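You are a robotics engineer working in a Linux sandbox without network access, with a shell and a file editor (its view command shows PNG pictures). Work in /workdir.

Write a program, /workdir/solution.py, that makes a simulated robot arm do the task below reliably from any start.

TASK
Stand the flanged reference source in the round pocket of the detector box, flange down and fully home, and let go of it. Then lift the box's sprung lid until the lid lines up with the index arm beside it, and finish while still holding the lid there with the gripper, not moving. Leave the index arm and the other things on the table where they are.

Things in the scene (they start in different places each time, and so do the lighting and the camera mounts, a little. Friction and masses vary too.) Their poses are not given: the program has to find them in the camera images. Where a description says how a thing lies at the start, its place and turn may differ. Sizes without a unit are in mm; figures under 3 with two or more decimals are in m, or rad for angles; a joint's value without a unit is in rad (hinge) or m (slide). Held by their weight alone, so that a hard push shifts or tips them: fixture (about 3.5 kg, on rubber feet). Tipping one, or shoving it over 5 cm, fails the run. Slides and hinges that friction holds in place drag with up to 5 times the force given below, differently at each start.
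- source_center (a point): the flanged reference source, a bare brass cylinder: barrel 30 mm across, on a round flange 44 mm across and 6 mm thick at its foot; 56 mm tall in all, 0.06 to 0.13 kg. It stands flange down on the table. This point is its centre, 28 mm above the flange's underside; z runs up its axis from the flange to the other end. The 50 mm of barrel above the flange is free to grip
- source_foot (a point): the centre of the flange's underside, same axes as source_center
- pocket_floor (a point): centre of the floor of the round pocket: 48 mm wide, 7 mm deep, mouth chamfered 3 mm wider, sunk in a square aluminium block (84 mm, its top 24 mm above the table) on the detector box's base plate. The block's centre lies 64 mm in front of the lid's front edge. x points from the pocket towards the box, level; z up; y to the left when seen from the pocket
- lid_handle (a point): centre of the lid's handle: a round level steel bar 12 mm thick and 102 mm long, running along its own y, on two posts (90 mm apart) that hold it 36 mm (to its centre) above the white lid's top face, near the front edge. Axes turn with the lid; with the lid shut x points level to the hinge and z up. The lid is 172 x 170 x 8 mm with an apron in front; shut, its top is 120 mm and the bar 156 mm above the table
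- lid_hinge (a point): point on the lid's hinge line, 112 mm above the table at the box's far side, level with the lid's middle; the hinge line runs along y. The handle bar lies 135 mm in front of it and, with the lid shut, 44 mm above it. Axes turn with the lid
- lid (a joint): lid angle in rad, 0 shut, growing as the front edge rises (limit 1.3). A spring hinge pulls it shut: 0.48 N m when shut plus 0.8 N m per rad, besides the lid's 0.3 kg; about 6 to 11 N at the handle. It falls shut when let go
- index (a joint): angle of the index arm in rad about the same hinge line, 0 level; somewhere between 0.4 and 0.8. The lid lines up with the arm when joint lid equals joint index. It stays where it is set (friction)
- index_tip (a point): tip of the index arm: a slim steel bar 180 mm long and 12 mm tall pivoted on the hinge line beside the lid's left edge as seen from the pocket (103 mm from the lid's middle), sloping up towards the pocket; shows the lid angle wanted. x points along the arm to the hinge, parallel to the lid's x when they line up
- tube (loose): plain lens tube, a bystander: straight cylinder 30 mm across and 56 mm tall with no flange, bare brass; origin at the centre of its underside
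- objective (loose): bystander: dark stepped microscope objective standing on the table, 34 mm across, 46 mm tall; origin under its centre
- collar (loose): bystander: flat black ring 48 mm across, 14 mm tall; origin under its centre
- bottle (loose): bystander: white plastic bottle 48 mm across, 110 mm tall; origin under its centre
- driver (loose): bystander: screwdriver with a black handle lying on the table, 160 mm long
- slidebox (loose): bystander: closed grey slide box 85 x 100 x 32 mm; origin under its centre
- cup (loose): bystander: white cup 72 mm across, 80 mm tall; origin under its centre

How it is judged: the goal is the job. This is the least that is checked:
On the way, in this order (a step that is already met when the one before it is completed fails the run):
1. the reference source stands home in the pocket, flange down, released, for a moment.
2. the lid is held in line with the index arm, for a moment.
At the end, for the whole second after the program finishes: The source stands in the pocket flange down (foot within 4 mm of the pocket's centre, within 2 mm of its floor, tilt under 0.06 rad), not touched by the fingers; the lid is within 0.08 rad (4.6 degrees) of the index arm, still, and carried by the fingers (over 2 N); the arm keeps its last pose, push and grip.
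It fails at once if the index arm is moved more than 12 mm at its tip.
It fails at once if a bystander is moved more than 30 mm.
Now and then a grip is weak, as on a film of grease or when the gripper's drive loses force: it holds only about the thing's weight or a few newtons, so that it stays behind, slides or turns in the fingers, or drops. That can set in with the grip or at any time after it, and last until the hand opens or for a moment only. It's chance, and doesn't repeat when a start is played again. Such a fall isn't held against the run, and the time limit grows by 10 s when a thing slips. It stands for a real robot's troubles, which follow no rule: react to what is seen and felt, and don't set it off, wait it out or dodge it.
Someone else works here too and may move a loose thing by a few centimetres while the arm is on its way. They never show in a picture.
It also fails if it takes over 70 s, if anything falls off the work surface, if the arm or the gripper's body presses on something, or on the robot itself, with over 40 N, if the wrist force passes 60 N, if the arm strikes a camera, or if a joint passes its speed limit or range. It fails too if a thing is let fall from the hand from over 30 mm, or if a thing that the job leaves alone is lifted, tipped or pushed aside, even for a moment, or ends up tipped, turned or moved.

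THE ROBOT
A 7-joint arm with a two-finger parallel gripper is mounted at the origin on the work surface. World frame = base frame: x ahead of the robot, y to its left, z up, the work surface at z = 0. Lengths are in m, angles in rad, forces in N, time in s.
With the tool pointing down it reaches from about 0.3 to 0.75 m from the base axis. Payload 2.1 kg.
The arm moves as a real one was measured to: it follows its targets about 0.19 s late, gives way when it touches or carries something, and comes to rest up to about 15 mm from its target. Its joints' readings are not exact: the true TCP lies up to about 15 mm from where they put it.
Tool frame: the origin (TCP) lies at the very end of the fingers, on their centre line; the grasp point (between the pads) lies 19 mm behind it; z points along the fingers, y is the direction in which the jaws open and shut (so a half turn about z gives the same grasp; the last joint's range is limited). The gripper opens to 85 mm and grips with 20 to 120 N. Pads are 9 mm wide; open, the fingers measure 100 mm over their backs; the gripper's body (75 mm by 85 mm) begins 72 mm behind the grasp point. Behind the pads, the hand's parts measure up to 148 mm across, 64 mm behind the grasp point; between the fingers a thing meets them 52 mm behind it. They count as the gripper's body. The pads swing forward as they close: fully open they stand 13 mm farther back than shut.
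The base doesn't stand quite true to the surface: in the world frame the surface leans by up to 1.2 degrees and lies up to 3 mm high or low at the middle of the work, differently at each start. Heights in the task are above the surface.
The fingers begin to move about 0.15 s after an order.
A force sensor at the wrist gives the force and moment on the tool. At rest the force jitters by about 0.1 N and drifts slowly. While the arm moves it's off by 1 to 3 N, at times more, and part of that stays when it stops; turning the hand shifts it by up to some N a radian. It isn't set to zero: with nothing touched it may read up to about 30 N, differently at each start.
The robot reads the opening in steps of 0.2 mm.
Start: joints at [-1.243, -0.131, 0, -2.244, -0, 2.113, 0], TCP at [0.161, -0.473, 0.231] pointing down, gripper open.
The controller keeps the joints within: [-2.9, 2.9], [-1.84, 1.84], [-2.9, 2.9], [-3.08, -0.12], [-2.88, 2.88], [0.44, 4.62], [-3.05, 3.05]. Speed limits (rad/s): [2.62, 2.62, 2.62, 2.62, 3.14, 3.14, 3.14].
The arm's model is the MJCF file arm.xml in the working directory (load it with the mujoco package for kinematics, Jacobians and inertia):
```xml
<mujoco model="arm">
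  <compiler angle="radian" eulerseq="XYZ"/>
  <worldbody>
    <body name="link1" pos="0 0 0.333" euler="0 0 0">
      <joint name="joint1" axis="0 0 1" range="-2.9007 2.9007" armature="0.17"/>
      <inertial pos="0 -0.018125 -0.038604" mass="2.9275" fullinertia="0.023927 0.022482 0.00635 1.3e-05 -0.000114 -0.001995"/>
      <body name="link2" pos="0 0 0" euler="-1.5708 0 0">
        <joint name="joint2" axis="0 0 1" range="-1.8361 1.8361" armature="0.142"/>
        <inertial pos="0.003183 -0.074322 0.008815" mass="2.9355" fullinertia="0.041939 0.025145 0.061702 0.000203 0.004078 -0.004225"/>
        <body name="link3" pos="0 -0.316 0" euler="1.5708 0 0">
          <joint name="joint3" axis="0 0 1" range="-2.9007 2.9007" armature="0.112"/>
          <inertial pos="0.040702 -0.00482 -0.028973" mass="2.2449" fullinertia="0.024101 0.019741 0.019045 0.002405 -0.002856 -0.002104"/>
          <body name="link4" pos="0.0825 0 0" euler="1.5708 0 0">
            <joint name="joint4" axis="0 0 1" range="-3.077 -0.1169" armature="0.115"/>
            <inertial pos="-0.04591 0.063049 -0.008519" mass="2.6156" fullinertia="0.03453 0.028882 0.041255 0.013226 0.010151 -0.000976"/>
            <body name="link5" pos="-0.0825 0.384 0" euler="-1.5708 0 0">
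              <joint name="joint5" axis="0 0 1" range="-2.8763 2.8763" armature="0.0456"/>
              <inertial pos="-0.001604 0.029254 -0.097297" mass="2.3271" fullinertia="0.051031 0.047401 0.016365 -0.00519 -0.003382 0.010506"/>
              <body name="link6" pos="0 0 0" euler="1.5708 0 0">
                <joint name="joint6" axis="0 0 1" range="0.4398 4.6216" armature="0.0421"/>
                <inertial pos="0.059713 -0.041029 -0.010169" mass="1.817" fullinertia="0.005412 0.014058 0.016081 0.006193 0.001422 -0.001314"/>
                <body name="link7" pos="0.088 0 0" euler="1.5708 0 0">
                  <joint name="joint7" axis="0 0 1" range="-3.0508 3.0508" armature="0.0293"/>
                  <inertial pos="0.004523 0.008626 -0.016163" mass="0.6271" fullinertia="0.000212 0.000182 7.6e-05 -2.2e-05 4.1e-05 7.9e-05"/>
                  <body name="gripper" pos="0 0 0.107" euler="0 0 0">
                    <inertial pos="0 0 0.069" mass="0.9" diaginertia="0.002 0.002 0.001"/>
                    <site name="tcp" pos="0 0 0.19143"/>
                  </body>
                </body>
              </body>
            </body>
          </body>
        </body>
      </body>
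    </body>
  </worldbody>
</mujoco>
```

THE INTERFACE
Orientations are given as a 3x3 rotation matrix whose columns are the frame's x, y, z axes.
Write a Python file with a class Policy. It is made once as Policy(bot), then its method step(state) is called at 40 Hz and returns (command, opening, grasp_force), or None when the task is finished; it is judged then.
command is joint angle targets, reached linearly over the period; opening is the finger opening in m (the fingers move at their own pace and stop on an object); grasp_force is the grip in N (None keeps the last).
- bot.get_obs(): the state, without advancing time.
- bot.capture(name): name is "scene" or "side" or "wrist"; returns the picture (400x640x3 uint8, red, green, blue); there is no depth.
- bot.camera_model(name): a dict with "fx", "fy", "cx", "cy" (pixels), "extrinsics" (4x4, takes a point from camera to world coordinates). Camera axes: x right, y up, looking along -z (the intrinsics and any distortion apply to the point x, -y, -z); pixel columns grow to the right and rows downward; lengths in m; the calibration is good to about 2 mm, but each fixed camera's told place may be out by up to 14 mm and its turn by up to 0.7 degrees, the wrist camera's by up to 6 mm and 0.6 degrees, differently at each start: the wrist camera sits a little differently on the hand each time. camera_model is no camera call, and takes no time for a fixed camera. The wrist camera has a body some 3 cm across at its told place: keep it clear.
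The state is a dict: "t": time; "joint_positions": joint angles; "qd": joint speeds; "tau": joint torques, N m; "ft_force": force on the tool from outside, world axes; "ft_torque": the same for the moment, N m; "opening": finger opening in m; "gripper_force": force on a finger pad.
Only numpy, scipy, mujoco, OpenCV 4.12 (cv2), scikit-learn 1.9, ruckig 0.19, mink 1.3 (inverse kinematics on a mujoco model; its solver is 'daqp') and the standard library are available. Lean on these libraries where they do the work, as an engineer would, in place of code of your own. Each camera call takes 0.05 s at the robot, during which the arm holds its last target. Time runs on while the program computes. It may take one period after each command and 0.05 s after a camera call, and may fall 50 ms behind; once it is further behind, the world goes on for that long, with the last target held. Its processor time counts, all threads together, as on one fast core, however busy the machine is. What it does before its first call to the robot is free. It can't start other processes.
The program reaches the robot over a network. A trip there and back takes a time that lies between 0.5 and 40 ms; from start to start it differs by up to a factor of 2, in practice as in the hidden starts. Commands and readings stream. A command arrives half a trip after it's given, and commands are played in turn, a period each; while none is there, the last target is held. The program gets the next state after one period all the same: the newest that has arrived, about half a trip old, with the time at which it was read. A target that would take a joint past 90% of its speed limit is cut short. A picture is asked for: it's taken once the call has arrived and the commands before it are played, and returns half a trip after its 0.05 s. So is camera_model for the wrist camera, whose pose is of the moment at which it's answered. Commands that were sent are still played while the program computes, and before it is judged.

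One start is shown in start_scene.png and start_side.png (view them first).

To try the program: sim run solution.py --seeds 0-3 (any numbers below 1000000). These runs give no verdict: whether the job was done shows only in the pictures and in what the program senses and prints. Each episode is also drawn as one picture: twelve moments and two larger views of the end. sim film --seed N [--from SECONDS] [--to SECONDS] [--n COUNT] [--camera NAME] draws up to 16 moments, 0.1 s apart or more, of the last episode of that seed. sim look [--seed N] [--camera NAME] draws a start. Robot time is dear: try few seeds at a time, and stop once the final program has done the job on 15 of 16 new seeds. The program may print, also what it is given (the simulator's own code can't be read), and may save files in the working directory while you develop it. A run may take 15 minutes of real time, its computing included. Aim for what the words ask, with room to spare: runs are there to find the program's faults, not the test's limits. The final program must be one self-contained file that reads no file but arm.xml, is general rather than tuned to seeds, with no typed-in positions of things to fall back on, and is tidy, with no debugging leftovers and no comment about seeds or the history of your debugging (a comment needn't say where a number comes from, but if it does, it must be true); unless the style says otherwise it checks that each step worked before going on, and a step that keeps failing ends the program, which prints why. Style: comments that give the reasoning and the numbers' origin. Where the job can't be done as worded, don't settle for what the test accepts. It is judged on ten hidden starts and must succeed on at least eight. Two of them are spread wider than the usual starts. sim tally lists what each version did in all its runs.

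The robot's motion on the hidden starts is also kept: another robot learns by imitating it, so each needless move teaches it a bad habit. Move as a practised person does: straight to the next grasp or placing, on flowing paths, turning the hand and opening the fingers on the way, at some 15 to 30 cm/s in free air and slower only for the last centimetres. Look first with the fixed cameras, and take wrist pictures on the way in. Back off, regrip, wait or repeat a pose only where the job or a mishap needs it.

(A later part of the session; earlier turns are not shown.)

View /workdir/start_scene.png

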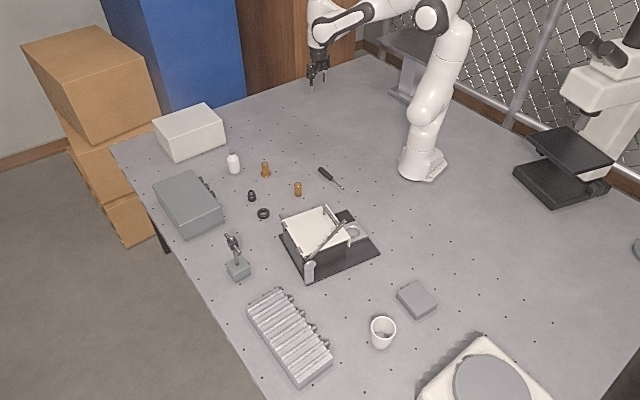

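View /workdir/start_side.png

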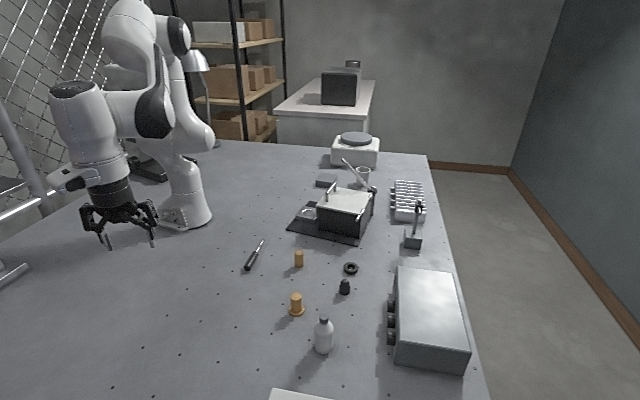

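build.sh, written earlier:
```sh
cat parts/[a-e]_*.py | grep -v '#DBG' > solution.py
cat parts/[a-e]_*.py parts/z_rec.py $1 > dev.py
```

```bash
cd /workdir && sh build.sh && cat solution.py | sed -n 1,700p
```

```bash
cd /workdir && cat parts/e_policy.py; cat go.sh
```

```text
"""Seat the flanged source in the detector box's pocket, then hold the lid at the index arm.

The fixed cameras give the rough layout and the index angle. They and the joint readings
are each out by a centimetre or more, while the pocket forgives about 3 mm, so every
approach is finished on wrist pictures: those place the goal relative to the fingers, and
the errors cancel over the last few centimetres. Things are found by fitting their known
outlines to the edges in a picture.

Lengths are in m and angles in rad. Sizes are the task's unless marked as measured.
"""
from collections import deque, namedtuple

import cv2
import mink
import mujoco
import numpy as np
import ruckig
from scipy.interpolate import CubicHermiteSpline
from scipy.spatial.transform import Rotation

cv2.setNumThreads(1)  # processor time is charged for all threads together

PERIOD = 0.025
UP = np.array([0.0, 0.0, 1.0])

# The source, from the centre of its underside.
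BARREL_RADIUS, FLANGE_RADIUS, FLANGE_HEIGHT, SOURCE_HEIGHT = 0.015, 0.022, 0.006, 0.056

# The box frame lies on the table under the pocket: x towards the box, z up.
BLOCK_TOP, POCKET_FLOOR = 0.024, 0.017
LID_FRONT, LID_BACK, LID_HALF, LID_TOP, LID_UNDERSIDE = 0.064, 0.236, 0.085, 0.120, 0.112
BAR_RADIUS, BAR_FROM_HINGE = 0.006, np.array([-0.135, 0.0, 0.044])
# Measured as they show in wrist pictures: the hinge's x, the plate, the apron and the block.
HINGE = np.array([0.231, 0.0, 0.112])
PLATE_FRONT, PLATE_BACK, PLATE_HALF = -0.0474, 0.242, 0.120
PLATE_UNDERSIDE, PLATE_TOP, APRON_EDGE = -0.001, 0.008, 0.0686
BLOCK_HALF = 0.0428
INDEX_ROOT = np.array([0.0, 0.103, 0.004])  # from the hinge; level with the middle of the lid

# The hand.
PAD_HALF_WIDTH, PAD_SWING, FULL_OPENING = 0.0045, 0.013, 0.085
PAD_SLACK = 0.0014  # measured: the pads stand this much wider apart than the reading


class TaskFailed(Exception):
    """A step that could not be made to work."""


# ---------------------------------------------------------------- geometry

def frame(position=(0, 0, 0), rotation=np.eye(3)):
    pose = np.eye(4)
    pose[:3, :3], pose[:3, 3] = rotation, position
    return pose


def apply(pose, points):
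    return np.asarray(points) @ pose[:3, :3].T + pose[:3, 3]


def turn(axis, angle):
    return Rotation.from_euler(axis, angle).as_matrix()


def yaw_of(pose):
    return np.arctan2(pose[1, 0], pose[0, 0])


def unit(vectors):
    return vectors / (np.linalg.norm(vectors, axis=-1, keepdims=True) + 1e-12)


def pointing_down(yaw):
    """Tool turn with the fingers down. The camera rides behind the direction `yaw`."""
    return turn("z", yaw) @ np.diag([1.0, -1.0, -1.0])


# ---------------------------------------------------------------- outline fitting

class View:
    """A picture and the pose it was taken from."""

    def __init__(self, picture, model, pose=None):
        self.pose = np.array(model["extrinsics"] if pose is None else pose)
        self.focal = np.array([model["fx"], -model["fy"]])
        self.centre = np.array([model["cx"], model["cy"]])
        rgb = picture.astype(np.float32)
        # Both channels are ratios, so the same thresholds serve in any lighting.
        self.light = np.log(cv2.cvtColor(rgb, cv2.COLOR_RGB2GRAY) + 30)
        yellow, blue = (rgb[..., 0] + rgb[..., 1]) / 2, rgb[..., 2]
        table = np.s_[120:300:6, 160:480:8]  # mostly grey table in every view
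        blue = blue * np.median((yellow[table] + 1) / (blue[table] + 1))
        # Colour is blurrier than brightness: without a floor, brass would spread into the dark.
        self.brass = (yellow - blue) / (np.maximum(yellow + blue, 1.7 * np.median(yellow[table])) + 40)
        self.hidden = np.zeros(picture.shape[:2], np.float32)

    @property
    def eye(self):
        return self.pose[:3, 3]

    def project(self, points):
        local = (points - self.eye) @ self.pose[:3, :3]
        return self.centre + self.focal * local[..., :2] / np.maximum(-local[..., 2:], 1e-3)

    def at_height(self, pixel, height):
        """Where a pixel's ray meets a level plane."""
        ray = self.pose[:3, :3] @ np.append((pixel - self.centre) / self.focal, -1)
        return self.eye + ray * (height - self.eye[2]) / ray[2]

    def sees(self, pixels):
        size = np.array(self.light.shape[::-1])
        inside = np.all((pixels > 3) & (pixels < size - 4), axis=-1)
        return inside & (sample(self.hidden, pixels) < 0.5)


def sample(image, pixels):
    """Interpolated image values at an array of pixels."""
    grid = pixels.astype(np.float32).reshape(-1, pixels.shape[-2], 2)
    values = cv2.remap(image, grid, None, cv2.INTER_LINEAR, borderMode=cv2.BORDER_REPLICATE)
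    return values.reshape(pixels.shape[:-1])


def level_grid(xs, ys, height):
    return np.stack(np.broadcast_arrays(xs[:, None], ys[None, :], height), axis=-1)


def level_shifts(reach, step):
    span = np.arange(-reach, reach + step / 2, step)
    return level_grid(span, span, 0.0).reshape(-1, 3)


def edge(start, end, bright_side, spacing):
    """Samples of a straight edge. Each is (point, tangent, direction to the bright side)."""
    start, end = np.array(start, float), np.array(end, float)
    count = max(2, round(np.linalg.norm(end - start) / spacing))
    points = start + np.outer((np.arange(count) + 0.5) / count, end - start)
    return np.stack(np.broadcast_arrays(points, unit(end - start), bright_side), axis=1)


def project_outline(view, pose, outline):
    """Pixels of an outline's samples, and their unit normals towards the bright side."""
    pixels = view.project(apply(pose, outline[:, 0]))
    along, bright = (view.project(apply(pose, outline[:, 0] + 1e-4 * outline[:, k])) - pixels
                     for k in (1, 2))
    normals = unit(along[:, ::-1] * (1, -1))
    return pixels, normals * np.sign(np.sum(normals * bright, axis=1, keepdims=True))


def find_steps(image, pixels, normals, reach):
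    """Offset in pixels, and height, of the best rising step along each normal."""
    offsets = np.arange(-reach - 2, reach + 2.1, 0.5)
    profile = sample(image, pixels[:, None] + offsets[:, None] * normals[:, None])
    rise, offsets = profile[:, 4:] - profile[:, :-4], offsets[2:-2]
    is_peak = (rise[:, 1:-1] >= rise[:, :-2]) & (rise[:, 1:-1] >= rise[:, 2:])
    nearness = 1 - 0.5 * (offsets[1:-1] / (reach + 0.5)) ** 2
    best = 1 + np.argmax(rise[:, 1:-1] * is_peak * nearness, axis=1)
    before, peak, after = (rise[np.arange(len(rise)), best + k] for k in (-1, 0, 1))
    vertex = 0.25 * (after - before) / np.maximum(2 * peak - before - after, 1e-6)
    return offsets[best] + np.clip(vertex, -0.25, 0.25), peak * is_peak.any(axis=1)


Fit = namedtuple("Fit", "pose support count")


def fit_outline(view, image, outline, pose, spread, reaches, min_step=0.06):
    """Move a rigid outline onto the steps in `image` (robust Gauss-Newton).

    `spread` says how far `pose` may be out (x, y, z and three turns), `reaches` how many
    pixels to search in each round. `support` is the share of the `count` samples in sight
    that end on a step.
    """
    pose, moved = pose.copy(), np.zeros(6)
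    prior = np.diag(np.asarray(spread, float) ** -2)
    for reach in reaches:
        pixels, normals = project_outline(view, pose, outline)
        seen = view.sees(pixels)
        offset, height = find_steps(image, pixels, normals, reach)
        found = seen & (height > min_step)
        points = apply(pose, outline[:, 0])
        motions = [*np.eye(3), *(np.cross(axis, points - pose[:3, 3]) for axis in np.eye(3))]
        jacobian = np.stack([np.sum((view.project(points + 1e-5 * m) - pixels) * normals, axis=1)
                             for m in motions], axis=1) / 1e-5
        change = np.zeros(6)
        for scale in np.geomspace(reach, max(0.5, reach / 6), 4):
            weighted = jacobian.T * found / (1 + ((offset - jacobian @ change) / scale) ** 2)
            change = np.linalg.solve(weighted @ jacobian + prior,
                                     weighted @ offset - prior @ moved)
        moved += change
        pose[:3, 3] += change[:3]
        pose[:3, :3] = Rotation.from_rotvec(change[3:]).as_matrix() @ pose[:3, :3]
    on_step = found & (np.abs(offset - jacobian @ change) < 1.2)
    return Fit(pose, on_step.sum() / max(seen.sum(), 1), int(seen.sum()))


def slide_outline(view, image, outline, pose, shifts, gap=1.5):
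    """Mean step across the outline for each of the given shifts of its pose."""
    _, normals = project_outline(view, pose, outline)
    pixels = view.project(apply(pose, outline[:, 0]) + shifts[:, None])
    rise = sample(image, pixels + gap * normals) - sample(image, pixels - gap * normals)
    # Clipping keeps one strong edge from outvoting the rest of the shape.
    return np.clip(rise, -0.1, 0.25).mean(axis=1)


# ---------------------------------------------------------------- the wrist camera

def calibrate_mount(view, opening):
    """The camera's true pose on the hand, from the open pads. `view` is in the tool frame."""
    edges = []
    tip, root = -PAD_SWING, -PAD_SWING - 0.038
    for side in (1, -1):
        y, x = side * (opening + PAD_SLACK) / 2, PAD_HALF_WIDTH
        back = y + side * 0.0006  # the dark rubber shows 0.6 mm thick (measured)
        edges += [edge((x, y, tip), (x, y, root), (1, 0, 0), 0.002),
                  edge((-x, back, tip), (-x, back, root), (0, side, 0), 0.002),
                  edge((-0.8 * x, y, tip), (0.8 * x, y, tip), UP, 0.0006)]
    outline = np.concatenate(edges)
    # The told mount is within 6 mm and 0.6 degrees, which is 8 mm at the pads.
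    shifts = np.concatenate([level_shifts(0.009, 0.001) + z * UP
                             for z in np.linspace(-0.009, 0.009, 7)])
    start = shifts[np.argmax(slide_outline(view, view.light, outline, frame(), shifts))]
    fit = fit_outline(view, view.light, outline, frame(start),
                      (0.01, 0.01, 0.01, 5e-4, 5e-4, 0.005), (3, 2, 2), min_step=0.04)
    if fit.support < 0.4:
        raise TaskFailed("the wrist camera does not show the finger pads")
    return np.linalg.inv(fit.pose) @ view.pose


def hide_hand(view, tool, opening):
    """Mask the fingers and the linkage behind them (outlines measured in wrist pictures)."""
    half = opening / 2
    shapes = [[(x, y, -0.068) for x in (0.012, 0.1) for y in (-0.2, 0.2)]]
    for side in (1, -1):
        shapes.append([(x, side * y, -0.068) for x in (-0.02, 0.1) for y in (half + 0.003, 0.2)])
        shapes.append([(x, side * (half + y), z) for x in (-0.006, 0.006) for y in (0.002, 0.012)
                       for z in (0, -0.06)])
    for shape in shapes:
        corners = view.project(apply(tool, shape)).astype(np.int32)
        cv2.fillConvexPoly(view.hidden, cv2.convexHull(corners), 1.0)


# ---------------------------------------------------------------- the box

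def lid_frame(angle):
    """The frame at the hinge that turns with the lid (or the index arm), in the box frame."""
    return frame(HINGE, turn("y", angle))


def box_clearance(box, points):
    """Level distance of points from the box's body."""
    local = apply(np.linalg.inv(box), points)[..., :2]
    nearest = np.clip(local, (LID_FRONT, -LID_HALF), (LID_BACK, LID_HALF))
    return np.linalg.norm(local - nearest, axis=-1)


def behind_box(points, eye):
    """Which points the shut box hides from `eye` (slab test, box frame)."""
    corners = np.array([(LID_FRONT + 0.002, 0.002 - LID_HALF, 0),
                        (LID_BACK - 0.002, LID_HALF - 0.002, LID_TOP - 0.002)])
    crossings = (corners[:, None] - points) / (eye - points + 1e-12)
    enter, leave = crossings.min(axis=0).max(axis=1), crossings.max(axis=0).min(axis=1)
    return (enter < leave) & (leave > 0)


def box_outline(view, pose, spacing):
    """The shut box's edges that have a sure bright side, as seen from `view`."""
    eye = apply(np.linalg.inv(pose), view.eye)
    # Where a side of the lid or the plate is in sight, its lower edge is the one with contrast.
    across = [(LID_FRONT, LID_HALF, APRON_EDGE if eye[0] < LID_FRONT else LID_TOP, 1),
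              (LID_BACK, 0.04, LID_UNDERSIDE if eye[0] > LID_BACK else LID_TOP, -1),
              (PLATE_FRONT, PLATE_HALF, PLATE_UNDERSIDE if eye[0] < PLATE_FRONT else PLATE_TOP, -1),
              (PLATE_BACK, PLATE_HALF, PLATE_UNDERSIDE if eye[0] > PLATE_BACK else PLATE_TOP, 1),
              (-BLOCK_HALF, BLOCK_HALF, BLOCK_TOP, 1), (BLOCK_HALF, BLOCK_HALF, BLOCK_TOP, -1)]
    edges = [edge((x, -y, z), (x, y, z), (bright, 0, 0), spacing / (2 if z == BLOCK_TOP else 1))
             for x, y, z, bright in across]
    for side in (1, -1):
        rim = LID_UNDERSIDE if side * eye[1] > LID_HALF else LID_TOP
        plate = PLATE_UNDERSIDE if side * eye[1] > PLATE_HALF else PLATE_TOP
        along = [(LID_FRONT, LID_BACK, LID_HALF, rim, -1),
                 (PLATE_FRONT, PLATE_BACK, PLATE_HALF, plate, 1),
                 (-BLOCK_HALF, BLOCK_HALF, BLOCK_HALF, BLOCK_TOP, -1)]
        edges += [edge((x0, side * y, z), (x1, side * y, z), (0, side * bright, 0),
                       spacing / (2 if z == BLOCK_TOP else 1)) for x0, x1, y, z, bright in along]
    outline = np.concatenate(edges)
    return outline[~behind_box(outline[:, 0], eye)]


def find_lid_centre(views):
    """The lid is the one patch of its size that is bright, at its height, in every view."""
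    cell = 0.01
    xs, ys = np.arange(0.25, 0.95, cell), np.arange(-0.6, 0.6, cell)  # the arm's workspace
    grid = level_grid(xs, ys, LID_TOP)
    maps = [sample(view.light, view.project(grid)) for view in views]
    bright = np.min([m - np.median(m) for m in maps], axis=0)
    score = cv2.blur(bright, (15, 15)) - cv2.blur(bright, (25, 25))
    return grid[np.unravel_index(np.argmax(score), score.shape)] * (1, 1, 0)


def find_box(views):
    """The box's pose according to each fixed camera: each has its own mounting error."""
    centre = find_lid_centre(views)
    shifts = level_shifts(0.035, 0.007)
    # The pocket can only be served if it faces the robot's half of the table.
    poses = [frame(centre, turn("z", yaw)) @ frame((-(LID_FRONT + LID_BACK) / 2, 0, 0))
             for yaw in np.arange(-1.2, 1.21, 0.06)]
    scores = np.array([[slide_outline(view, view.light, box_outline(view, pose, 0.02), pose, shifts)
                        for view in views] for pose in poses])
    best = np.argmax(scores.max(axis=2).sum(axis=1))
    fits = []
    for view, score in zip(views, scores[best]):
        pose = frame(shifts[np.argmax(score)]) @ poses[best]
        fits.append(fit_outline(view, view.light, box_outline(view, pose, 0.008), pose,
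                                (0.02, 0.02, 0.002, 0.005, 0.005, 0.1), (4, 3, 2)))
    if max(fit.support for fit in fits) < 0.5:
        raise TaskFailed("the fixed cameras do not show the detector box")
    return [fit.pose for fit in fits]


def track_box(view, pose, doubt):
    """Refit the box in a wrist picture, from a pose that may be `doubt` out sideways."""
    shifts = level_shifts(doubt, 0.003)
< truncated lines 321-398 >
...side in (-1.4, -0.7, 0, 0.7, 1.4):  # the box's fit is good to about a millimetre
        at = pixels + aside * millimetre
        rise = sample(view.light, at + normals) - sample(view.light, at - normals)
        # Steel has no sure bright side, so each run of four samples takes its own.
        runs = np.abs(rise.reshape(len(points), -1, 4).mean(axis=2))
        scores.append(np.minimum(runs, 0.12) * view.sees(at[:, ::4]))
    return np.mean(scores, axis=2).max(axis=0) / 0.12


# ---------------------------------------------------------------- the source

def cylinder_silhouette(radius, height, eye):
    """Silhouette of a cylinder along z from `eye`, with its inside as the bright side."""
    angles = np.linspace(0, 2 * np.pi, 48, endpoint=False)
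    outward = np.stack([np.cos(angles), np.sin(angles), 0 * angles], axis=1)
    near = outward @ eye > radius
    # Of an end face in sight the far arc bounds the shape, of one out of sight the near arc.
    parts = [np.stack([radius * out + z * UP, np.cross(UP, out), -out], axis=1)
             for z, in_sight in ((0, eye[2] < 0), (height, eye[2] > height))
             for out in [outward[near != in_sight]]]
    distance = np.hypot(*eye[:2])
    if distance > 2 * radius:
        for side in (1, -1):
            out = turn("z", side * np.arccos(radius / distance)) @ unit(eye * (1, 1, 0))
            parts.append(edge(radius * out, radius * out + height * UP, -out, 0.005))
    return np.concatenate(parts)


def brass_outline(view, pose, flanged=True):
    """Silhouette of the source, or of the plain tube that looks like it."""
    eye = apply(np.linalg.inv(pose), view.eye)
    barrel = cylinder_silhouette(BARREL_RADIUS, SOURCE_HEIGHT, eye)
    if not flanged:
        return barrel

    def clear_of(outline, radius, height):
        points = outline[:, None, 0]
        sight = points + np.linspace(-0.06, 0.06, 61)[:, None] * unit(eye - points)
        within = ((np.hypot(sight[..., 0], sight[..., 1]) < radius + 0.001)
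                  & (np.abs(sight[..., 2] - height / 2) < height / 2 + 0.001))
        return outline[~within.any(axis=1)]

    flange = cylinder_silhouette(FLANGE_RADIUS, FLANGE_HEIGHT, eye)
    return np.concatenate([clear_of(barrel, FLANGE_RADIUS, FLANGE_HEIGHT),
                           clear_of(flange, BARREL_RADIUS, SOURCE_HEIGHT)])


BRASS_LEVEL = 0.09  # measured: brass reads about 0.15 to 0.4, the grey things near 0


def brass_spots(view):
    """Rough feet of the brass-coloured things of about the source's size within reach."""
    mask = cv2.morphologyEx((view.brass > BRASS_LEVEL).astype(np.uint8), cv2.MORPH_CLOSE,
                            np.ones((3, 3), np.uint8))
    _, _, stats, centres = cv2.connectedComponentsWithStats(mask)
    spots = []
    for area, centre in zip(stats[1:, cv2.CC_STAT_AREA], centres[1:]):
        if area < 12:
            continue
        middle = view.at_height(centre, SOURCE_HEIGHT / 2)
        size = np.sqrt(area) * np.linalg.norm(middle - view.eye) / view.focal[0]
        if 0.015 < size < 0.085 and middle[0] > 0.1 and 0.25 < np.hypot(*middle[:2]) < 0.85:
            spots.append(middle - UP * SOURCE_HEIGHT / 2)
    return spots


def fit_brass(view, guesses, shifts, spread, flanged=True):
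    """Fit the source's or the tube's silhouette from the best few of some shifted guesses."""
    radius = BARREL_RADIUS * view.focal[0] / np.linalg.norm(guesses[0][:3, 3] - view.eye)  # pixels
    reaches = (max(2, round(radius / 3)), max(2, round(radius / 5)), 2)
    scores = np.array([slide_outline(view, view.brass, brass_outline(view, guess, flanged), guess,
                                     shifts, gap=max(1.5, radius / 9)) for guess in guesses])
    fits = []
    for k in np.argsort(-scores.max(axis=1))[:3]:
        pose = frame(shifts[np.argmax(scores[k])]) @ guesses[k]
        fits.append(fit_outline(view, view.brass, brass_outline(view, pose, flanged), pose, spread,
                                reaches, min_step=0.015))
    return max(fits, key=lambda fit: fit.support)


def fit_standing(view, spot, height_spread):
    """The fits of the source and of the tube, standing near `spot`."""
    spread = (0.02, 0.02, height_spread, 0.02, 0.02, 1e-4)
    return [fit_brass(view, [frame(spot)], level_shifts(0.015, 0.003), spread, flanged)
            for flanged in (True, False)]


def fit_lying(view, spot, ground):
    """Fit the source on its side, where it rests on the rims of its flange and its barrel."""
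    droop = np.arctan2(FLANGE_RADIUS - BARREL_RADIUS, SOURCE_HEIGHT - FLANGE_HEIGHT)
    half = UP * SOURCE_HEIGHT / 2

    def grounded(middle, lower=0.0):
        height = ground + (FLANGE_RADIUS + BARREL_RADIUS) / 2 - lower
        return view.at_height(view.project(middle), height)

    # Its sides mirror the grey table, so it looks small, as if it lay lower than it does.
    guesses = [frame(grounded(spot + half, 0.007), turn("z", heading) @ turn("y", np.pi / 2 + droop))
               @ frame(-half) for heading in np.arange(0, 2 * np.pi, np.pi / 12)]
    fit = fit_brass(view, guesses, level_shifts(0.012, 0.003), (0.02, 0.02, 0.008, 0.01, 0.01, 0.3))
    middle = apply(fit.pose, half)
    return fit._replace(pose=frame(grounded(middle) - middle) @ fit.pose)


def find_source(view, expected, ground=None):
    """The source's pose in a wrist picture, or None. Looks near `expected` first.

    Given the height of the `ground`, it also looks for the source lying there.
    """
    for spot in sorted(brass_spots(view), key=lambda s: np.linalg.norm(s - expected)):
        source, tube = fit_standing(view, spot, 0.01)
        if ground is not None and max(source.support, tube.support) < 0.9:
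            source = max(source, fit_lying(view, spot, ground), key=lambda fit: fit.support)
        if source.support > max(0.6, tube.support) and source.count > 25:
            return source.pose
    return None


def find_held(view, tool, held):
    """The source's pose in the tool frame, given where it last was (`held`)."""
    fit = fit_brass(view, [tool @ held], level_shifts(0.002, 0.001),
                    (0.002, 0.002, 0.001, 0.015, 0.015, 0.015))
    if fit.support < 0.75:
        # In a weak grip it slides along the fingers or swings about the line between the pads.
        pads = frame((0, 0, -0.019))
        guesses = [tool @ pads @ frame(rotation=turn("y", swing)) @ np.linalg.inv(pads) @ held
                   for swing in np.arange(-0.6, 0.61, 0.1)]
        shifts = np.array([(x, 0, z) for x in np.arange(-0.008, 0.0081, 0.002)
                           for z in np.arange(-0.016, 0.033, 0.004)]) @ tool[:3, :3].T
        moved = fit_brass(view, guesses, shifts, (0.005,) * 3 + (0.08,) * 3)
        if moved.support > fit.support + 0.1:
            fit = moved
    return np.linalg.inv(tool) @ fit.pose if fit.support > 0.55 else held


def is_seated(box, source):
    """Whether the source is down in the pocket: caught on the rim it is 7 mm up, or tilts 0.16."""
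    local = np.linalg.inv(box) @ source
    # Heights are seen to only about 4 mm, so they count only where the flange may be on the rim.
    allowed = 0.0045 if local[2, 3] < POCKET_FLOOR + 0.005 else 0.002
    return np.hypot(*local[:2, 3]) < allowed and local[2, 2] > np.cos(0.1)


def shows_source_home(view, box):
    fit = fit_brass(view, [box @ frame(POCKET_FLOOR * UP)], level_shifts(0.008, 0.002),
                    (0.004, 0.004, 0.001, 0.05, 0.05, 1e-4))
    return fit.support > 0.4 and is_seated(box, fit.pose)


def flange_share(view, foot):
    """Brass across the foot over brass across the waist: 44/30 for the source, 1 for the tube."""
    across = np.outer(np.linspace(-0.03, 0.03, 31), unit(np.cross(UP, foot - view.eye)))
    pixels = view.project(foot + across + np.outer((0.002, 0.03), UP)[:, None])
    glint = sample(view.light, pixels) > np.log(225 + 30)  # burnt out, so without colour
    low, waist = np.clip(sample(view.brass, pixels) + glint, 0, 0.2).sum(axis=1)
    return min(low / max(waist, 1.5), 1.6)


def find_brass(views):
    """Feet of the brass things in the fixed views, the likeliest source first."""
    things = []
    for view in views:
        for spot in brass_spots(view):
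            fits = fit_standing(view, spot, 1e-4)
            best = max(fits, key=lambda fit: fit.support)
            sighting = best.pose[:3, 3], max(flange_share(view, fit.pose[:3, 3]) for fit in fits)
            same = [t for t in things if np.linalg.norm(t[0][0] - sighting[0]) < 0.04]
            if same:
                same[0].append(sighting)
            elif best.support > 0.35:
                things.append([sighting])
    things.sort(key=lambda t: -max(share for _, share in t))  # hiding only lowers the share
    return [np.mean([foot for foot, _ in t], axis=0) for t in things]


def find_bottle(views, box, near):
    """The bottle's foot: it is the one bystander tall enough to meet the hand's linkage.

    Its sides can match the table, so the cue is a dark cap on a bright shoulder with plain
    table around it. Only a tall thing shows that at the same place in both views.
    """
    span = np.arange(-0.15, 0.15, 0.004)
    feet = level_grid(near[0] + span, near[1] + span, 0.0)
    scores = []
    for view in views:
        coarse = cv2.medianBlur(np.ascontiguousarray(view.light[4::8, 4::8]), 5)
        light = cv2.GaussianBlur(view.light, (0, 0), 1.0) - cv2.resize(coarse, None, fx=8, fy=8)
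        across = unit(np.cross(UP, feet - view.eye))
        cap, shoulder, body, *beside = (
            sample(light, view.project(feet + out * across + height * UP))
            for out, height in ((0, 0.099), (0, 0.072), (0, 0.04), (0.024, 0.102), (-0.024, 0.102),
                                (0.036, 0.07), (-0.036, 0.07), (0, 0.135)))
        score = (np.minimum(shoulder - cap, 0.35) + 1.5 * np.minimum(shoulder, 0.2)
                 + np.minimum(body, 0.15) / 2 - 1.5 * np.mean(np.abs(beside), axis=0))
        scores.append(score * (sample(view.brass, view.project(feet + 0.06 * UP)) < BRASS_LEVEL))
    nearby = [cv2.dilate(score, np.ones((9, 9))) for score in scores]  # the views differ by cm
    total = (np.min(nearby, axis=0) + np.mean(nearby, axis=0)) * (box_clearance(box, feet) > 0.07)
    if total.max() < 0.55:
        return None
    foot = feet[np.unravel_index(np.argmax(total), total.shape)]
    close = np.linalg.norm(feet - foot, axis=2) < 0.025
    return np.mean([feet[close][np.argmax(score[close])] for score in scores], axis=0)


# ---------------------------------------------------------------- motion

def hand_pose(position, yaw, lean=(0, 0, 0)):
    """Hand coordinates that can be added: TCP, yaw, and a level rotation vector for the lean."""
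    return np.array([*position, yaw, lean[0], lean[1]])


def hand_frame(pose):
    lean = Rotation.from_rotvec([pose[4], pose[5], 0]).as_matrix()
    return frame(pose[:3], lean @ pointing_down(pose[3]))


def pose_of(hand):
    """The inverse of hand_frame."""
    back = -hand[:3, 2]
    lean = unit(np.cross(UP, back)) * np.arccos(min(back[2], 1.0))
    upright = Rotation.from_rotvec(-lean).as_matrix() @ hand[:3, :3]
    return hand_pose(hand[:3, 3], yaw_of(upright), lean)


class Stroke:
    """A jerk-limited displacement `path(0..1)`. Overlapping strokes add up to a flowing move."""

    def __init__(self, path, speed, acceleration):
        self.path, self.elapsed = path, 0.0
        whole = path(1.0)
        # Turns count as lengths too; a lean swings the whole wrist, so it counts for more.
        turning = np.linalg.norm(whole[3:] * (0.17, 0.36, 0.36))
        self.length = max(np.linalg.norm(whole[:3]), turning, 1e-5)
        limits = ruckig.InputParameter(1)
        limits.current_position, limits.target_position = [0.0], [self.length]
        limits.max_velocity, limits.max_acceleration = [speed], [acceleration]
        limits.max_jerk = [acceleration / 0.16]
        self.profile = ruckig.Trajectory(1)
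        ruckig.Ruckig(1).calculate(limits, self.profile)

    @property
    def time_left(self):
        return self.profile.duration - self.elapsed

    def offset(self):
        done = self.profile.at_time(min(self.elapsed, self.profile.duration))[0][0]
        return self.path(done / self.length)


class Arm:
    """Turns strokes into joint targets that make up for the arm's softness and friction."""

    # The servo, fitted to logged torques: springs and dampers on the joints and at the tool
    # flange, dry friction, and the time from a reading to the effect of its command.
    JOINT_SPRING = np.diag([40.0, 30, 50, 25, 35, 25, 10])
    JOINT_DAMPER = np.diag([4.0, 6, 5, 5, 3, 2, 1])
    FLANGE_SPRING = np.diag([400.0] * 3 + [15] * 3)
    FLANGE_DAMPER = np.diag([37.0] * 3 + [2] * 3)
    FRICTION = np.array([0.7, 1.05, 0.62, 0.97, 1.17, 0.6, 0.39])
    FRICTION_BIAS = np.array([0, -0.45, 0.1, 0.32, 0, 0.04, 0])  # lifting drags more than lowering
    DELAY = 0.12

    def __init__(self):
        self.model = mujoco.MjModel.from_xml_path("arm.xml")
        self.scratch = mujoco.MjData(self.model)
        self.plan = mink.Configuration(self.model)
        self.reach = mink.FrameTask("tcp", "site", position_cost=1.0, orientation_cost=0.3)
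        # The spare freedom goes to keeping the elbow upright (joint 3) and the wrist from
        # flipping over (joint 5), which it tends to when the hand leans towards the base.
        self.model.jnt_range[[2, 4]] = (-1.5, 1.5)
        self.posture = mink.PostureTask(self.model, cost=[0, 0, 0.065, 0, 0.02, 0, 0], gain=0.008)
        self.posture.set_target(np.zeros(7))
        self.limits = [mink.ConfigurationLimit(self.model, min_distance_from_limits=0.08),
                       mink.VelocityLimit(self.model, {f"joint{k}": 2.0 for k in range(1, 8)})]
        self.strokes, self.history = [], deque(maxlen=12)
        self.origin = self.reference = None
        self.velocity, self.trim = np.zeros(7), np.zeros(6)
        self.error = np.zeros(6)  # how far the hand is from where it should be by now
        self.pace = 1.0  # the rate at which the strokes are played
        self.expect()

    def tool(self, joints):
        self.scratch.qpos[:] = joints
        mujoco.mj_kinematics(self.model, self.scratch)
        site = self.scratch.site("tcp")
        return frame(site.xpos, site.xmat.reshape(3, 3))

    def start(self, state):
        self.plan.update(np.array(state["joint_positions"]))
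        self.origin = self.reference = pose_of(self.tool(state["joint_positions"]))
        self.history.append((state["t"] - PERIOD, self.origin))

    @property
    def goal(self):
        return self.origin + sum(stroke.path(1.0) for stroke in self.strokes)

    @property
    def time_left(self):
        return max((stroke.time_left for stroke in self.strokes), default=0.0)

    def follow(self, path, speed, acceleration=0.8):
        self.strokes.append(Stroke(path, speed, acceleration))
        return self.strokes[-1]
```

```text
# ---------------------------------------------------------------- hand poses and routes

# Points on the hand in the tool frame: x, y (each mirrored) and z of the fingertips, the
# knuckles, the linkage at its widest, the body and the wrist; then the camera's housing.
HAND_POINTS = np.array(
    [(a * x, b * y, z) for a in (1, 0, -1) for b in (1, 0, -1)
     for x, y, z in ((0.005, 0.038, 0), (0.014, 0.05, -0.055), (0.02, 0.072, -0.083),
                     (0.038, 0.043, -0.091), (0.045, 0.045, -0.2), (0.06, 0.06, -0.28))]
    + [(-0.09, y, -0.16) for y in (-0.05, 0, 0.05)])
GRIP_POINT = 0.036 * UP  # on the source: above its centre of mass, so that it hangs upright
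GRIP_DEPTH = 0.014  # the fingertips reach this far past what they grip
HANDLE_LEAN = 0.45  # about half the lid's largest turn


def pitched_pose(point, yaw, pitch, in_hand):
    """The hand pose that puts the tool point `in_hand` at `point`, leant towards `yaw`."""
    pose = hand_pose(point, yaw, turn("z", yaw) @ (0, pitch, 0))
    pose[:3] -= hand_frame(pose)[:3, :3] @ in_hand
    return pose


def backed_off(pose, distance):
    return pose - hand_pose(distance * hand_frame(pose)[:3, 2], 0)


def handle_pose(box, angle):
    """The hand on the bar with the lid at `angle`, its camera on the index arm's side."""
    # The hand starts leant towards the robot and turns with the lid, so that the bar doesn't
    # roll in the pads. At a far box it turns less, or the wrist would go out of reach.
    hinge = apply(box, HINGE)
    share = np.interp(np.hypot(*hinge[:2]), (0.70, 0.77), (1.0, 0.6))
    # Where the arm comes from the right it leans that way too, to keep joint 7 in range.
    bar = apply(box, HINGE + BAR_FROM_HINGE)
    skew = np.clip(np.arctan2(bar[1], bar[0]) - yaw_of(box), 0, 0.8)
    lean = turn("y", share * angle - HANDLE_LEAN) @ turn("x", HANDLE_LEAN * skew)
    hand = frame(apply(box @ lid_frame(angle), BAR_FROM_HINGE),
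                 box[:3, :3] @ lean @ pointing_down(-np.pi / 2))
    return backed_off(pose_of(hand), -GRIP_DEPTH)


def lid_effort(angle):
    """Force along the handle's arc: the spring, and the lid's 0.3 kg at about mid length."""
    return (0.48 + 0.8 * angle + 0.3 * 9.81 * 0.09 * np.cos(angle)) / np.linalg.norm(BAR_FROM_HINGE)


def is_standing(source):
    return source[2, 2] > np.cos(0.7)  # tilted further than this it falls over


def route(box, start, goal):
    """Waypoints to `goal`: straight, or round a front corner of the box if that is in the way."""
    clearance = box_clearance(box, np.linspace(start[:3], goal[:3], 40))
    if clearance.min() > min(0.058, clearance[0], clearance[-1]) - 0.003:
        return [goal]
    side = np.sign(apply(np.linalg.inv(box), (start[:3] + goal[:3]) / 2)[1])
    corner = apply(box, (-0.005, side * (LID_HALF + 0.07), goal[2]))
    return [np.append(corner, (start[3:] + goal[3:]) / 2), goal]


# ---------------------------------------------------------------- the job

FAST, NEAR, FINE = 0.28, 0.12, 0.03  # m/s: in free air, closing in, and into contact
SOURCE_OPENING, BAR_OPENING = 0.060, 0.036  # 12 to 15 mm to spare on either side
SOURCE_GRIP, BAR_GRIP = 30.0, 50.0  # N: many times the source's 1.3 N and the lid's 11 N
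BUMP_FORCE = 22.0  # above the lid's pull plus the sensor's wander, far below the 60 N limit
HOVER = 0.118  # above the grasp: puts the fingertips 30 mm over the bottle's top
TRIES = 6


class Mishap(Exception):
    """A step went wrong in a way that another try can mend."""


class Policy:
    """The steps are generators that yield once per control period."""

    def __init__(self, bot):
        self.bot, self.arm = bot, Arm()
        self.script = self.job()
        self.state = self.lens = self.mount = self.force_zero = None
        self.forces = deque(maxlen=3)
        self.opening, self.grip = FULL_OPENING, SOURCE_GRIP
        self.box = self.source = self.free_spot = self.tube = self.bottle = None
        self.first_views = self.box_from_side = self.index_evidence = None
        self.gripped_width = None
        self.held = None  # the source's pose in the tool frame while it is in the hand
        self.handled = self.seated = False

    def step(self, state):
        self.state = state
        self.forces.append(state["ft_force"])
        try:
            next(self.script)
        except StopIteration:
            return None
        except TaskFailed as failure:
            print(f"Giving up: {failure}.")
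            return None
        return self.arm.command(self.state), self.opening, self.grip

    def job(self):
        self.survey()
        trouble = None
        for _ in range(TRIES):
            try:
                if trouble:
                    yield from self.recover()
                if not self.seated:
                    yield from self.place_source()
                yield from self.grasp_handle()
                yield from self.lift_lid()
                return
            except Mishap as mishap:
                trouble = str(mishap)
                print(f"At {self.state['t']:.1f} s {trouble}.")
        raise TaskFailed(f"{TRIES} tries went wrong, the last because {trouble}")

    # ---- feeling and waiting

    @property
    def tool(self):
        return self.arm.tool(self.state["joint_positions"])

    @property
    def force(self):
        return np.median(self.forces, axis=0) - self.force_zero

    def grip_is_empty(self):
        """The pads can read 5 mm less than what they hold, but empty they shut altogether."""
        return self.state["opening"] < self.gripped_width - 0.008

    def until(self, done, timeout=8.0, watchful=True):
        deadline = self.state["t"] + timeout
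        while not done() and self.state["t"] < deadline:
            yield
            if watchful and self.gripped_width and self.grip_is_empty():
                raise Mishap("the grip slipped")
            if watchful and np.linalg.norm(self.force) > BUMP_FORCE:
                self.give_way()
                raise Mishap("the hand bumped into something")

    def arriving(self, early=0.0, watchful=True):
        """Wait until the motion has `early` seconds left, so that the next can blend in."""
        yield from self.until(lambda: self.arm.time_left <= early, watchful=watchful)

    def pause(self, seconds):
        yield from self.until(lambda: False, seconds)

    def give_way(self):
        """Stop where the hand actually is, which takes the pressure off."""
        self.arm.halt()
        self.arm.shift(self.tool[:3, 3] - self.arm.goal[:3], FAST)

    def brake(self):
        for self.arm.pace in np.linspace(1, 0, 9)[1:]:
            if self.arm.time_left > 0:
                yield
        self.arm.halt()

    def close_on(self, width, grip):
        # The pads are only 9 mm wide: normally the hand is well within that already.
        yield from self.until(lambda: np.linalg.norm(self.arm.error[:3]) < 0.004, 1.0)
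        self.opening, self.grip = 0.0, grip
        yield from self.until(lambda: self.state["gripper_force"] > self.grip / 3, 0.9)
        print('closed',self.state['t'],self.state['opening'],self.state['gripper_force'],self.arm.error*1e3) #DBG
        if abs(self.state["opening"] - width) > 0.006:
            raise Mishap("the fingers missed their grip")
        if self.state["gripper_force"] <= self.grip / 3:
            raise Mishap("the grip stayed weak")
        self.gripped_width = width

    def let_go(self, opening):
        clear = min(self.state["opening"] + 0.003, opening - 0.002)
        self.opening, self.gripped_width, self.held = opening, None, None
        yield from self.until(lambda: self.state["opening"] > clear, 1.5, watchful=False)
        if self.state["opening"] <= clear:
            raise TaskFailed("the fingers do not open")
        self.arm.expect()

    def touch_down(self, goal):
        """Lower towards `goal` until the source bears on something.

        By the time that is felt the target is 5 mm further on, a push of a few N.
        """
        self.arm.move(goal, FINE)
        self.arm.expect(free=np.diag([1.0, 1, 0, 1, 1, 1]))
        yield from self.pause(0.25)  # the force reading is only steady once the hand is slow
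        hanging = min(self.force[2], 2.0)
        yield from self.until(lambda: self.force[2] > hanging + 3.5, self.arm.time_left + 0.25)
        print('touch',self.state['t'],hanging,self.force,self.arm.time_left) #DBG
        self.arm.halt()
        self.arm.expect(free=np.zeros((6, 6)))  # let the chamfer guide it

    # ---- seeing

    def fixed_view(self, name):
        view = View(self.bot.capture(name), self.bot.camera_model(name))
        self.state = self.bot.get_obs()
        return view

    def fixed_views(self):
        return [self.fixed_view("scene"), self.fixed_view("side")]

    def look(self):
        """A wrist picture, and the tool's pose when it was taken: 0.05 s before it returns."""
        before = self.state
        picture = self.bot.capture("wrist")
        self.state = after = self.bot.get_obs()
        path = CubicHermiteSpline(*([before[k], after[k]] for k in ("t", "joint_positions", "qd")))
        tool = self.arm.tool(path(max(after["t"] - 0.05, before["t"])))
        view = View(picture, self.lens, tool @ self.mount)
        hide_hand(view, tool, after["opening"])
        return view, tool

    def survey(self):
        views = self.fixed_views()
        boxes = find_box(views)
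        self.index_evidence = sum(map(index_from_afar, views, boxes))
        self.box = frame(np.mean([box[:3, 3] for box in boxes], axis=0),
                         turn("z", np.mean([yaw_of(box) for box in boxes])))
        for view, box in zip(views, boxes):  # make the two cameras agree, at least at the box
            view.pose[:3, 3] += self.box[:3, 3] - box[:3, 3]
        brass = find_brass(views)
        if not brass:
            raise TaskFailed("the fixed cameras show nothing made of brass")
        self.source, self.tube = frame(brass[0]), brass[1] if len(brass) > 1 else None
        self.first_views, self.box_from_side = views, boxes[1]
        self.bottle = find_bottle(views, self.box, brass[0])
        self.lens = self.bot.camera_model("wrist")
        told = np.linalg.inv(self.tool) @ self.lens["extrinsics"]
        self.mount = calibrate_mount(View(self.bot.capture("wrist"), self.lens, told),
                                     self.state["opening"])
        self.state = self.bot.get_obs()
        self.force_zero = self.state["ft_force"]
        self.arm.start(self.state)

    def see_source(self):
        """Update the loose source's pose. Returns how far that moved it, or None if unseen."""
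        view, _ = self.look()
        expected = self.source[:3, 3]
        ground = None
        if self.handled:  # it may have fallen over, on the table or on the base plate
            ground = (self.free_spot[2] + self.box[2, 3] + PLATE_TOP) / 2
        seen = find_source(view, expected, ground)
        if seen is None:
            return None
        moved = np.linalg.norm((apply(seen, GRIP_POINT) - apply(self.source, GRIP_POINT))[:2])
        self.source = seen
        if self.tube is not None and np.linalg.norm(seen[:3, 3] - self.tube) < 0.03 < moved:
            self.tube = expected  # the fixed cameras had mixed the two up
            self.bottle = find_bottle(self.first_views, self.box, seen[:3, 3])
        return moved

    def see_box(self, doubt):
        """Update the box's pose, and the held source's. Returns the view, or None if unseen."""
        view, tool = self.look()
        if self.held is not None:
            self.held = find_held(view, tool, self.held)
        for reach in (doubt, 0.045):
            fit = track_box(view, self.box, reach)
            print('box',round(self.state['t'],2),P6(fit.pose),fit[1:],apply(np.linalg.inv(fit.pose),tool[:3,3])*1e3,self.arm.error[:3]*1e3) #DBG
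            if fit.support > 0.55:
                self.box = fit.pose
                return view
        return None

    # ---- choosing poses

    def room(self, pose):
        """The hand's clearance from the tall things, counted up to the 30 mm that is ample."""
        points = apply(hand_frame(pose), HAND_POINTS)
        local = apply(np.linalg.inv(self.box), points)
        # The box with its hinge pin, the handle, and all the places the index arm may be in.
        gaps = [np.linalg.norm(local - np.clip(local, low, high), axis=1) for low, high in (
            ((LID_FRONT, -0.10, 0), (LID_BACK, 0.10, LID_TOP)),
            ((0.09, -0.051, LID_TOP), (0.102, 0.051, 0.162)),
            ((LID_FRONT, 0.095, LID_TOP), (LID_BACK, 0.125, 0.25)))]
        for foot, radius, height in ((self.bottle, 0.024, 0.110),
                                     (self.tube, BARREL_RADIUS, SOURCE_HEIGHT)):
            if foot is not None:
                gaps.append(np.maximum(np.linalg.norm(points[:, :2] - foot[:2], axis=1) - radius,
                                       points[:, 2] - height))
        return min(np.min(gaps), 0.03)

    def roomiest(self, options):
        """Of (pose, cost in m of room) pairs, the pose with most room and least needless turning."""
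        x, y = options[0][0][:2]
        on_the_way = (np.arctan2(y, x) + yaw_of(self.box)) / 2

        def merit(option):
            pose, cost = option
            wrist = np.hypot(*backed_off(pose, 0.3)[:2])
            # Leaning far towards the base folds the arm up, leaning far out overstretches it.
            strain = max(np.hypot(x, y) - 0.03 - wrist, 0, wrist - 0.72)
            return self.room(pose) - cost - 0.008 * abs(pose[3] - on_the_way) - 0.2 * strain

        return max(options, key=merit)[0]

    def choose_grasp(self):
        """The hand pose for gripping the source, less the grip point's position."""
        point, axis = apply(self.source, GRIP_POINT), self.source[:3, 2]
        if is_standing(self.source):
            # A leaning grip is only for a source that has fallen close against the box.
            pitches = (0, -0.35) if box_clearance(self.box, point) < 0.055 else (0,)
            options = [(pitched_pose(point, yaw, pitch, -GRIP_DEPTH * UP), 0.01 * abs(pitch))
                       for yaw in np.arange(-1.6, 1.61, 0.08) for pitch in pitches]
        else:
            # Leaning over its top end now halves the lean needed to stand it up.
            yaw = np.arctan(axis[1] / axis[0])
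            options = [(pitched_pose(point, yaw, np.sign(axis[0]) * lean, -0.007 * UP), -0.03 * lean)
                       for lean in (0.75, 0.5, 0.25)]
        return self.roomiest(options) - hand_pose(point, 0)

    def standing_pose(self, foot, yaw):
        """The hand pose that holds the source upright with its foot at `foot`."""
        swing = np.arctan2(self.held[0, 2], -self.held[2, 2])
        # A tilt under 0.05 rights itself on release, as does what a lean of 1.1 leaves over.
        pitch = 0.0 if abs(swing) < 0.05 else np.clip(-swing, -1.1, 1.1)
        return pitched_pose(foot, yaw, pitch, self.held[:3, 3])

    def over_pocket(self, height):
        return self.standing_pose(apply(self.box, height * UP), yaw_of(self.box))

    def suits_pocket(self):
        pose = self.over_pocket(POCKET_FLOOR)
        return np.linalg.norm(pose[4:]) < 0.45 and self.room(pose) > 0.012

    def steer(self, goal, along, speed):
        """Head for `goal`; what isn't `along` the approach gets a short stroke of its own."""
        self.arm.move(goal - hand_pose(along * (along @ (goal - self.arm.goal)[:3]), 0), speed)
        self.arm.move(goal, speed)

    def travel(self, goal):
        *corners, last = route(self.box, self.arm.goal, goal)
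        for corner in corners:
            self.arm.move(corner, FAST)
            yield from self.arriving(0.5)
        self.arm.move(last, FAST)

    # ---- the source

    def place_source(self):
        for _ in range(3):
            if self.held is None:
                yield from self.pick()
            if self.suits_pocket():
                yield from self.carry_to_pocket()
            if self.suits_pocket():
                yield from self.seat()
                return
            yield from self.stand_on_table()
        raise Mishap("the source would not sit straight in the fingers")

    def pick(self):
        self.opening = SOURCE_OPENING
        for _ in range(4):
            grasp = yield from self.hover()
            if not is_standing(self.source):
                yield from self.descend_leaning(grasp)
                break
            if (yield from self.descend(grasp)):
                break
        else:
            raise Mishap("the source would not keep still")
        yield from self.arriving(0.22)  # the fingers take longer than this to reach it
        yield from self.close_on(2 * BARREL_RADIUS, SOURCE_GRIP)
        self.held = np.linalg.inv(self.tool) @ self.source
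        if not self.handled:
            self.handled, self.free_spot = True, self.source[:3, 3]

    def over_source(self, grasp, height):
        return grasp + hand_pose(apply(self.source, GRIP_POINT) + height * UP, 0)

    def hover(self):
        """Come in over the source, above the bottle's height, and settle on a grasp."""
        grasp = self.choose_grasp()
        for _ in range(5):
            standing = is_standing(self.source)
            # A lying source only shows its pose well from straight above, and it may roll.
            approach = grasp if standing else hand_pose((0, 0, 0), grasp[3])
            yield from self.travel(self.over_source(approach, HOVER))
            yield from self.arriving(0.1 if self.handled else 0.5)
            if not standing:
                yield from self.pause(0.3)
            moved = self.see_source() or 0.0  # a finger may hide it, but the next picture won't
            print('  hover',moved,self.state['t']) #DBG
            if moved > 0.012 or not is_standing(self.source):
                grasp = self.choose_grasp()
            if standing == is_standing(self.source) and moved < (0.05 if standing else 0.004):
                break
        return grasp

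    def descend(self, grasp):
        """Come down on the standing source, steered by pictures. False if it has been moved."""
        arm = self.arm
        self.steer(self.over_source(grasp, 0.053), UP, FAST)  # the tips stay 19 mm above its top
        for early, slack in ((0.35, 0.012), (0.3, 0.007)):
            yield from self.arriving(early)
            moved = self.see_source()
            print('  descend',moved,self.state['t']) #DBG
            if moved is None:
                raise Mishap("the source was not where it was expected")
            if moved > slack:
                yield from self.brake()
                arm.shift((self.over_source(grasp, HOVER)[2] - arm.goal[2]) * UP, FAST)
                yield from self.arriving(0.3)
                return False
            self.steer(self.over_source(grasp, 0.0), UP, NEAR)
        return True

    def descend_leaning(self, grasp):
        self.arm.move(self.over_source(grasp, 0.08), FAST)
        yield from self.arriving(0.2)
        self.arm.move(self.over_source(grasp, 0.0), NEAR)

    def lift_and_travel(self, pose_at):
        """Lift the source over the bystanders and set off for `pose_at(height of its foot)`."""
        arm, height = self.arm, 0.075  # clears all but the bottle, and keeps a fall short
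        if self.bottle is not None:
            first_leg = np.linspace(arm.goal, route(self.box, arm.goal, pose_at(height))[0], 40)
            if np.linalg.norm(first_leg[:, :2] - self.bottle[:2], axis=1)[2:].min() < 0.07:
                height = 0.13
        goal = pose_at(height)
        arm.shift((goal[2] - arm.goal[2]) * UP, FAST)
        yield from self.arriving(0.35)
        yield from self.travel(goal)
        return height

    def carry_to_pocket(self):
        height = yield from self.lift_and_travel(self.over_pocket)
        yield from self.arriving(0.5)
        self.see_box(0.03)
        if self.suits_pocket():
            self.arm.move(self.over_pocket(height), NEAR)
            yield from self.arriving(0.4)
            self.arm.move(self.over_pocket(BLOCK_TOP + 0.008), NEAR)

    def seat(self):
        for _ in range(3):
            yield from self.arriving(0.22)
            if self.see_box(0.006) is None:
                raise Mishap("the wrist camera did not find the pocket")
            if not self.suits_pocket():
                raise Mishap("the source turned in the fingers")
            above = self.over_pocket(BLOCK_TOP + 0.008)
            far_out = np.linalg.norm((above - self.arm.goal)[:3]) > 0.006
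            self.arm.move(above, NEAR)
            if far_out:
                yield from self.arriving(0.1)
            yield from self.touch_down(self.over_pocket(POCKET_FLOOR - 0.009))
            self.see_box(0.003)
            if is_seated(self.box, self.tool @ self.held):
                self.source, self.seated = self.tool @ self.held, True
                yield from self.let_go(2 * BARREL_RADIUS + 0.015)
                return
            print('not home') #DBG
            self.arm.expect()
            self.arm.shift(0.015 * UP, NEAR)
            yield from self.arriving()
        raise Mishap("the flange did not go into the pocket")

    def stand_on_table(self):
        """Stand a source that is gripped askew where it first stood, to grip it afresh."""
        yaws = np.arange(-2.4, 1.7, 0.2)  # within the last joint's range
        pose = self.roomiest([(self.standing_pose(self.free_spot, yaw), 0) for yaw in yaws])

        def pose_at(height):
            return self.standing_pose(self.free_spot + height * UP, pose[3])

        yield from self.lift_and_travel(lambda height: pose_at(height + 0.04))  # it swings lower
        yield from self.arriving(0.2)
        self.held = find_held(*self.look(), self.held)
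        self.arm.move(pose_at(0.016), NEAR)
        yield from self.arriving(0.2)
        yield from self.touch_down(pose_at(-0.012))
        yield from self.let_go(SOURCE_OPENING)
        yield from self.pause(0.15)
        self.source = frame(self.free_spot)
        self.arm.shift(0.1 * UP, FAST)
        yield from self.arriving(0.2)

    # ---- the lid

    def grasp_handle(self):
        arm = self.arm
        ready = backed_off(handle_pose(self.box, 0), 0.06)
        along = hand_frame(ready)[:3, 2]
        from_pocket = arm.goal[2] < LID_TOP
        if from_pocket:  # the fingers must be clear of the source before they turn much
            arm.shift((ready[2] - arm.goal[2]) * UP, FAST)
            yield from self.pause(0.25)
        arm.move(ready, FAST)
        home = []
        for early in (0.7, 0.4) if from_pocket else (0.2,):
            yield from self.arriving(early)
            self.opening = BAR_OPENING
            view = self.see_box_and_index()
            if view and from_pocket:
                home.append(shows_source_home(view, self.box))
        if home and not any(home):
            self.seated = False
            raise Mishap("the source did not stay home in the pocket")
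        self.steer(backed_off(handle_pose(self.box, 0), 0.022), along, NEAR)
        yield from self.arriving(0.3)
        if not self.see_box_and_index():
            raise Mishap("the wrist camera did not find the handle")
        self.steer(handle_pose(self.box, 0), along, NEAR / 2)
        yield from self.arriving(0.2)
        yield from self.close_on(2 * BAR_RADIUS, BAR_GRIP)

    def see_box_and_index(self):
        view = self.see_box(0.012)
        if view:
            self.index_evidence = self.index_evidence + index_from_near(view, self.box)
            e=index_from_near(view, self.box);print('index',INDEX_ANGLES[e.argmax()],e.max()) #DBG
        return view

    def commanded_angle(self):
        """The lid angle that goes with where the hand is being sent."""
        bar = apply(np.linalg.inv(self.box), backed_off(self.arm.reference, GRIP_DEPTH)[:3]) - HINGE
        return np.arctan2(bar[2], -bar[0]) - np.arctan2(BAR_FROM_HINGE[2], -BAR_FROM_HINGE[0])

    def swing_lid(self, angle, watchful=True):
        """Take the gripped handle round the hinge to `angle`."""
        arm, start = self.arm, self.commanded_angle()
        # Gently: the wrist swings three times as far as the fingers do.
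        arm.follow(lambda share: handle_pose(self.box, start + share * (angle - start))
                   - handle_pose(self.box, start), NEAR, acceleration=0.2)

        def there():
            now = self.commanded_angle()
            arc = (self.box @ lid_frame(now))[:3, :3] @ unit(np.cross((0, 1, 0), BAR_FROM_HINGE))
            # Only errors along the arc are corrected: across it the hand yields to the hinge.
            arm.expect(free=np.pad(np.outer(arc, arc), (0, 3)), effort=arc * lid_effort(now))
            return arm.time_left <= 0

        yield from self.until(there, watchful=watchful)

    def lift_lid(self):
        index = INDEX_ANGLES[np.argmax(self.index_evidence)]
        yield from self.swing_lid(index - 0.015)  # measured: it rises that much more than is read
        before = np.inf
        for _ in range(8):
            yield from self.pause(0.15)
            angle = measure_lid(self.fixed_view("side"), self.box_from_side, index)
            if angle is None or abs(self.commanded_angle() - angle) > 0.1:
                raise Mishap("the lid did not follow the hand")
            if abs(angle - index) > 0.03:  # well inside the 0.08 that counts as in line
                yield from self.swing_lid(self.commanded_angle() + index - angle)
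            elif abs(angle - before) < 0.012:
                if self.state["gripper_force"] < self.grip / 3:
                    raise Mishap("the grip on the handle went weak")
                print(f"Done: source home, lid held at {angle:.3f} rad, index arm at {index:.3f} rad.")
                return
            before = angle
        raise Mishap("the lid did not come to rest at the index arm")

    # ---- after a mishap

    def recover(self):
        """Get back to a state from which the unfinished step can start again."""
        arm = self.arm
        if np.linalg.norm(self.force) < BUMP_FORCE:
            yield from self.brake()
        holding = self.gripped_width and not self.grip_is_empty()
        if self.seated:
            if holding:  # lower the lid rather than let it slam
                yield from self.swing_lid(0.0, watchful=False)
            arm.expect()
            yield from self.let_go(BAR_OPENING)
            yield from self.arriving(watchful=False)
            return
        arm.expect()
        if holding:
            arm.shift(0.02 * UP, NEAR)
            yield from self.arriving(watchful=False)
            self.see_box(0.03)
            return
        yield from self.let_go(SOURCE_OPENING)
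        arm.shift(max(0.14 - arm.goal[2], 0) * UP, FAST)
        yield from self.arriving(0.3, watchful=False)
        arm.move(hand_pose(arm.goal[:3], arm.goal[3]), FAST)
        yield from self.arriving()
        self.source = frame(arm.goal[:3] * (1, 1, 0))
        if self.see_source() is not None:
            self.seated = is_seated(self.box, self.source)
            return
        spots = [spot for view in self.fixed_views() for spot in brass_spots(view)
                 if self.tube is None or not self.handled or np.linalg.norm(spot - self.tube) > 0.04]
        if not spots:
            raise Mishap("no camera showed the source")
        # What is under the hand has just been ruled out.
        self.source = frame(max(spots, key=lambda spot: np.linalg.norm(spot - arm.goal[:3])))
sh build.sh $2; sim run dev.py --seeds $1 > o.txt; sed -E 's/([0-9]\.[0-9]{3})[0-9]+/\1/g' o.txt
python - <<'P'
import re,os,pickle,cv2,numpy as np
for blk in re.split(r'(?m)^(?=seed \d+:)',open('o.txt').read()):
    m=re.match(r'seed (\d+):.*?(data/r_\d+.pkl)',blk,re.S)
    if not m: continue
    s,f=m.groups();os.rename(f,f'data/run{s}.pkl');p=[x['im'] for x in pickle.load(open(f'data/run{s}.pkl','rb'))['pics'][3:]][-15:];p+=[p[0]*0]*(-len(p)%3)
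    cv2.imwrite(f'pics/w{s}.png',np.vstack([np.hstack(p[i:i+3]) for i in range(0,len(p),3)])[...,::-1])
P
```

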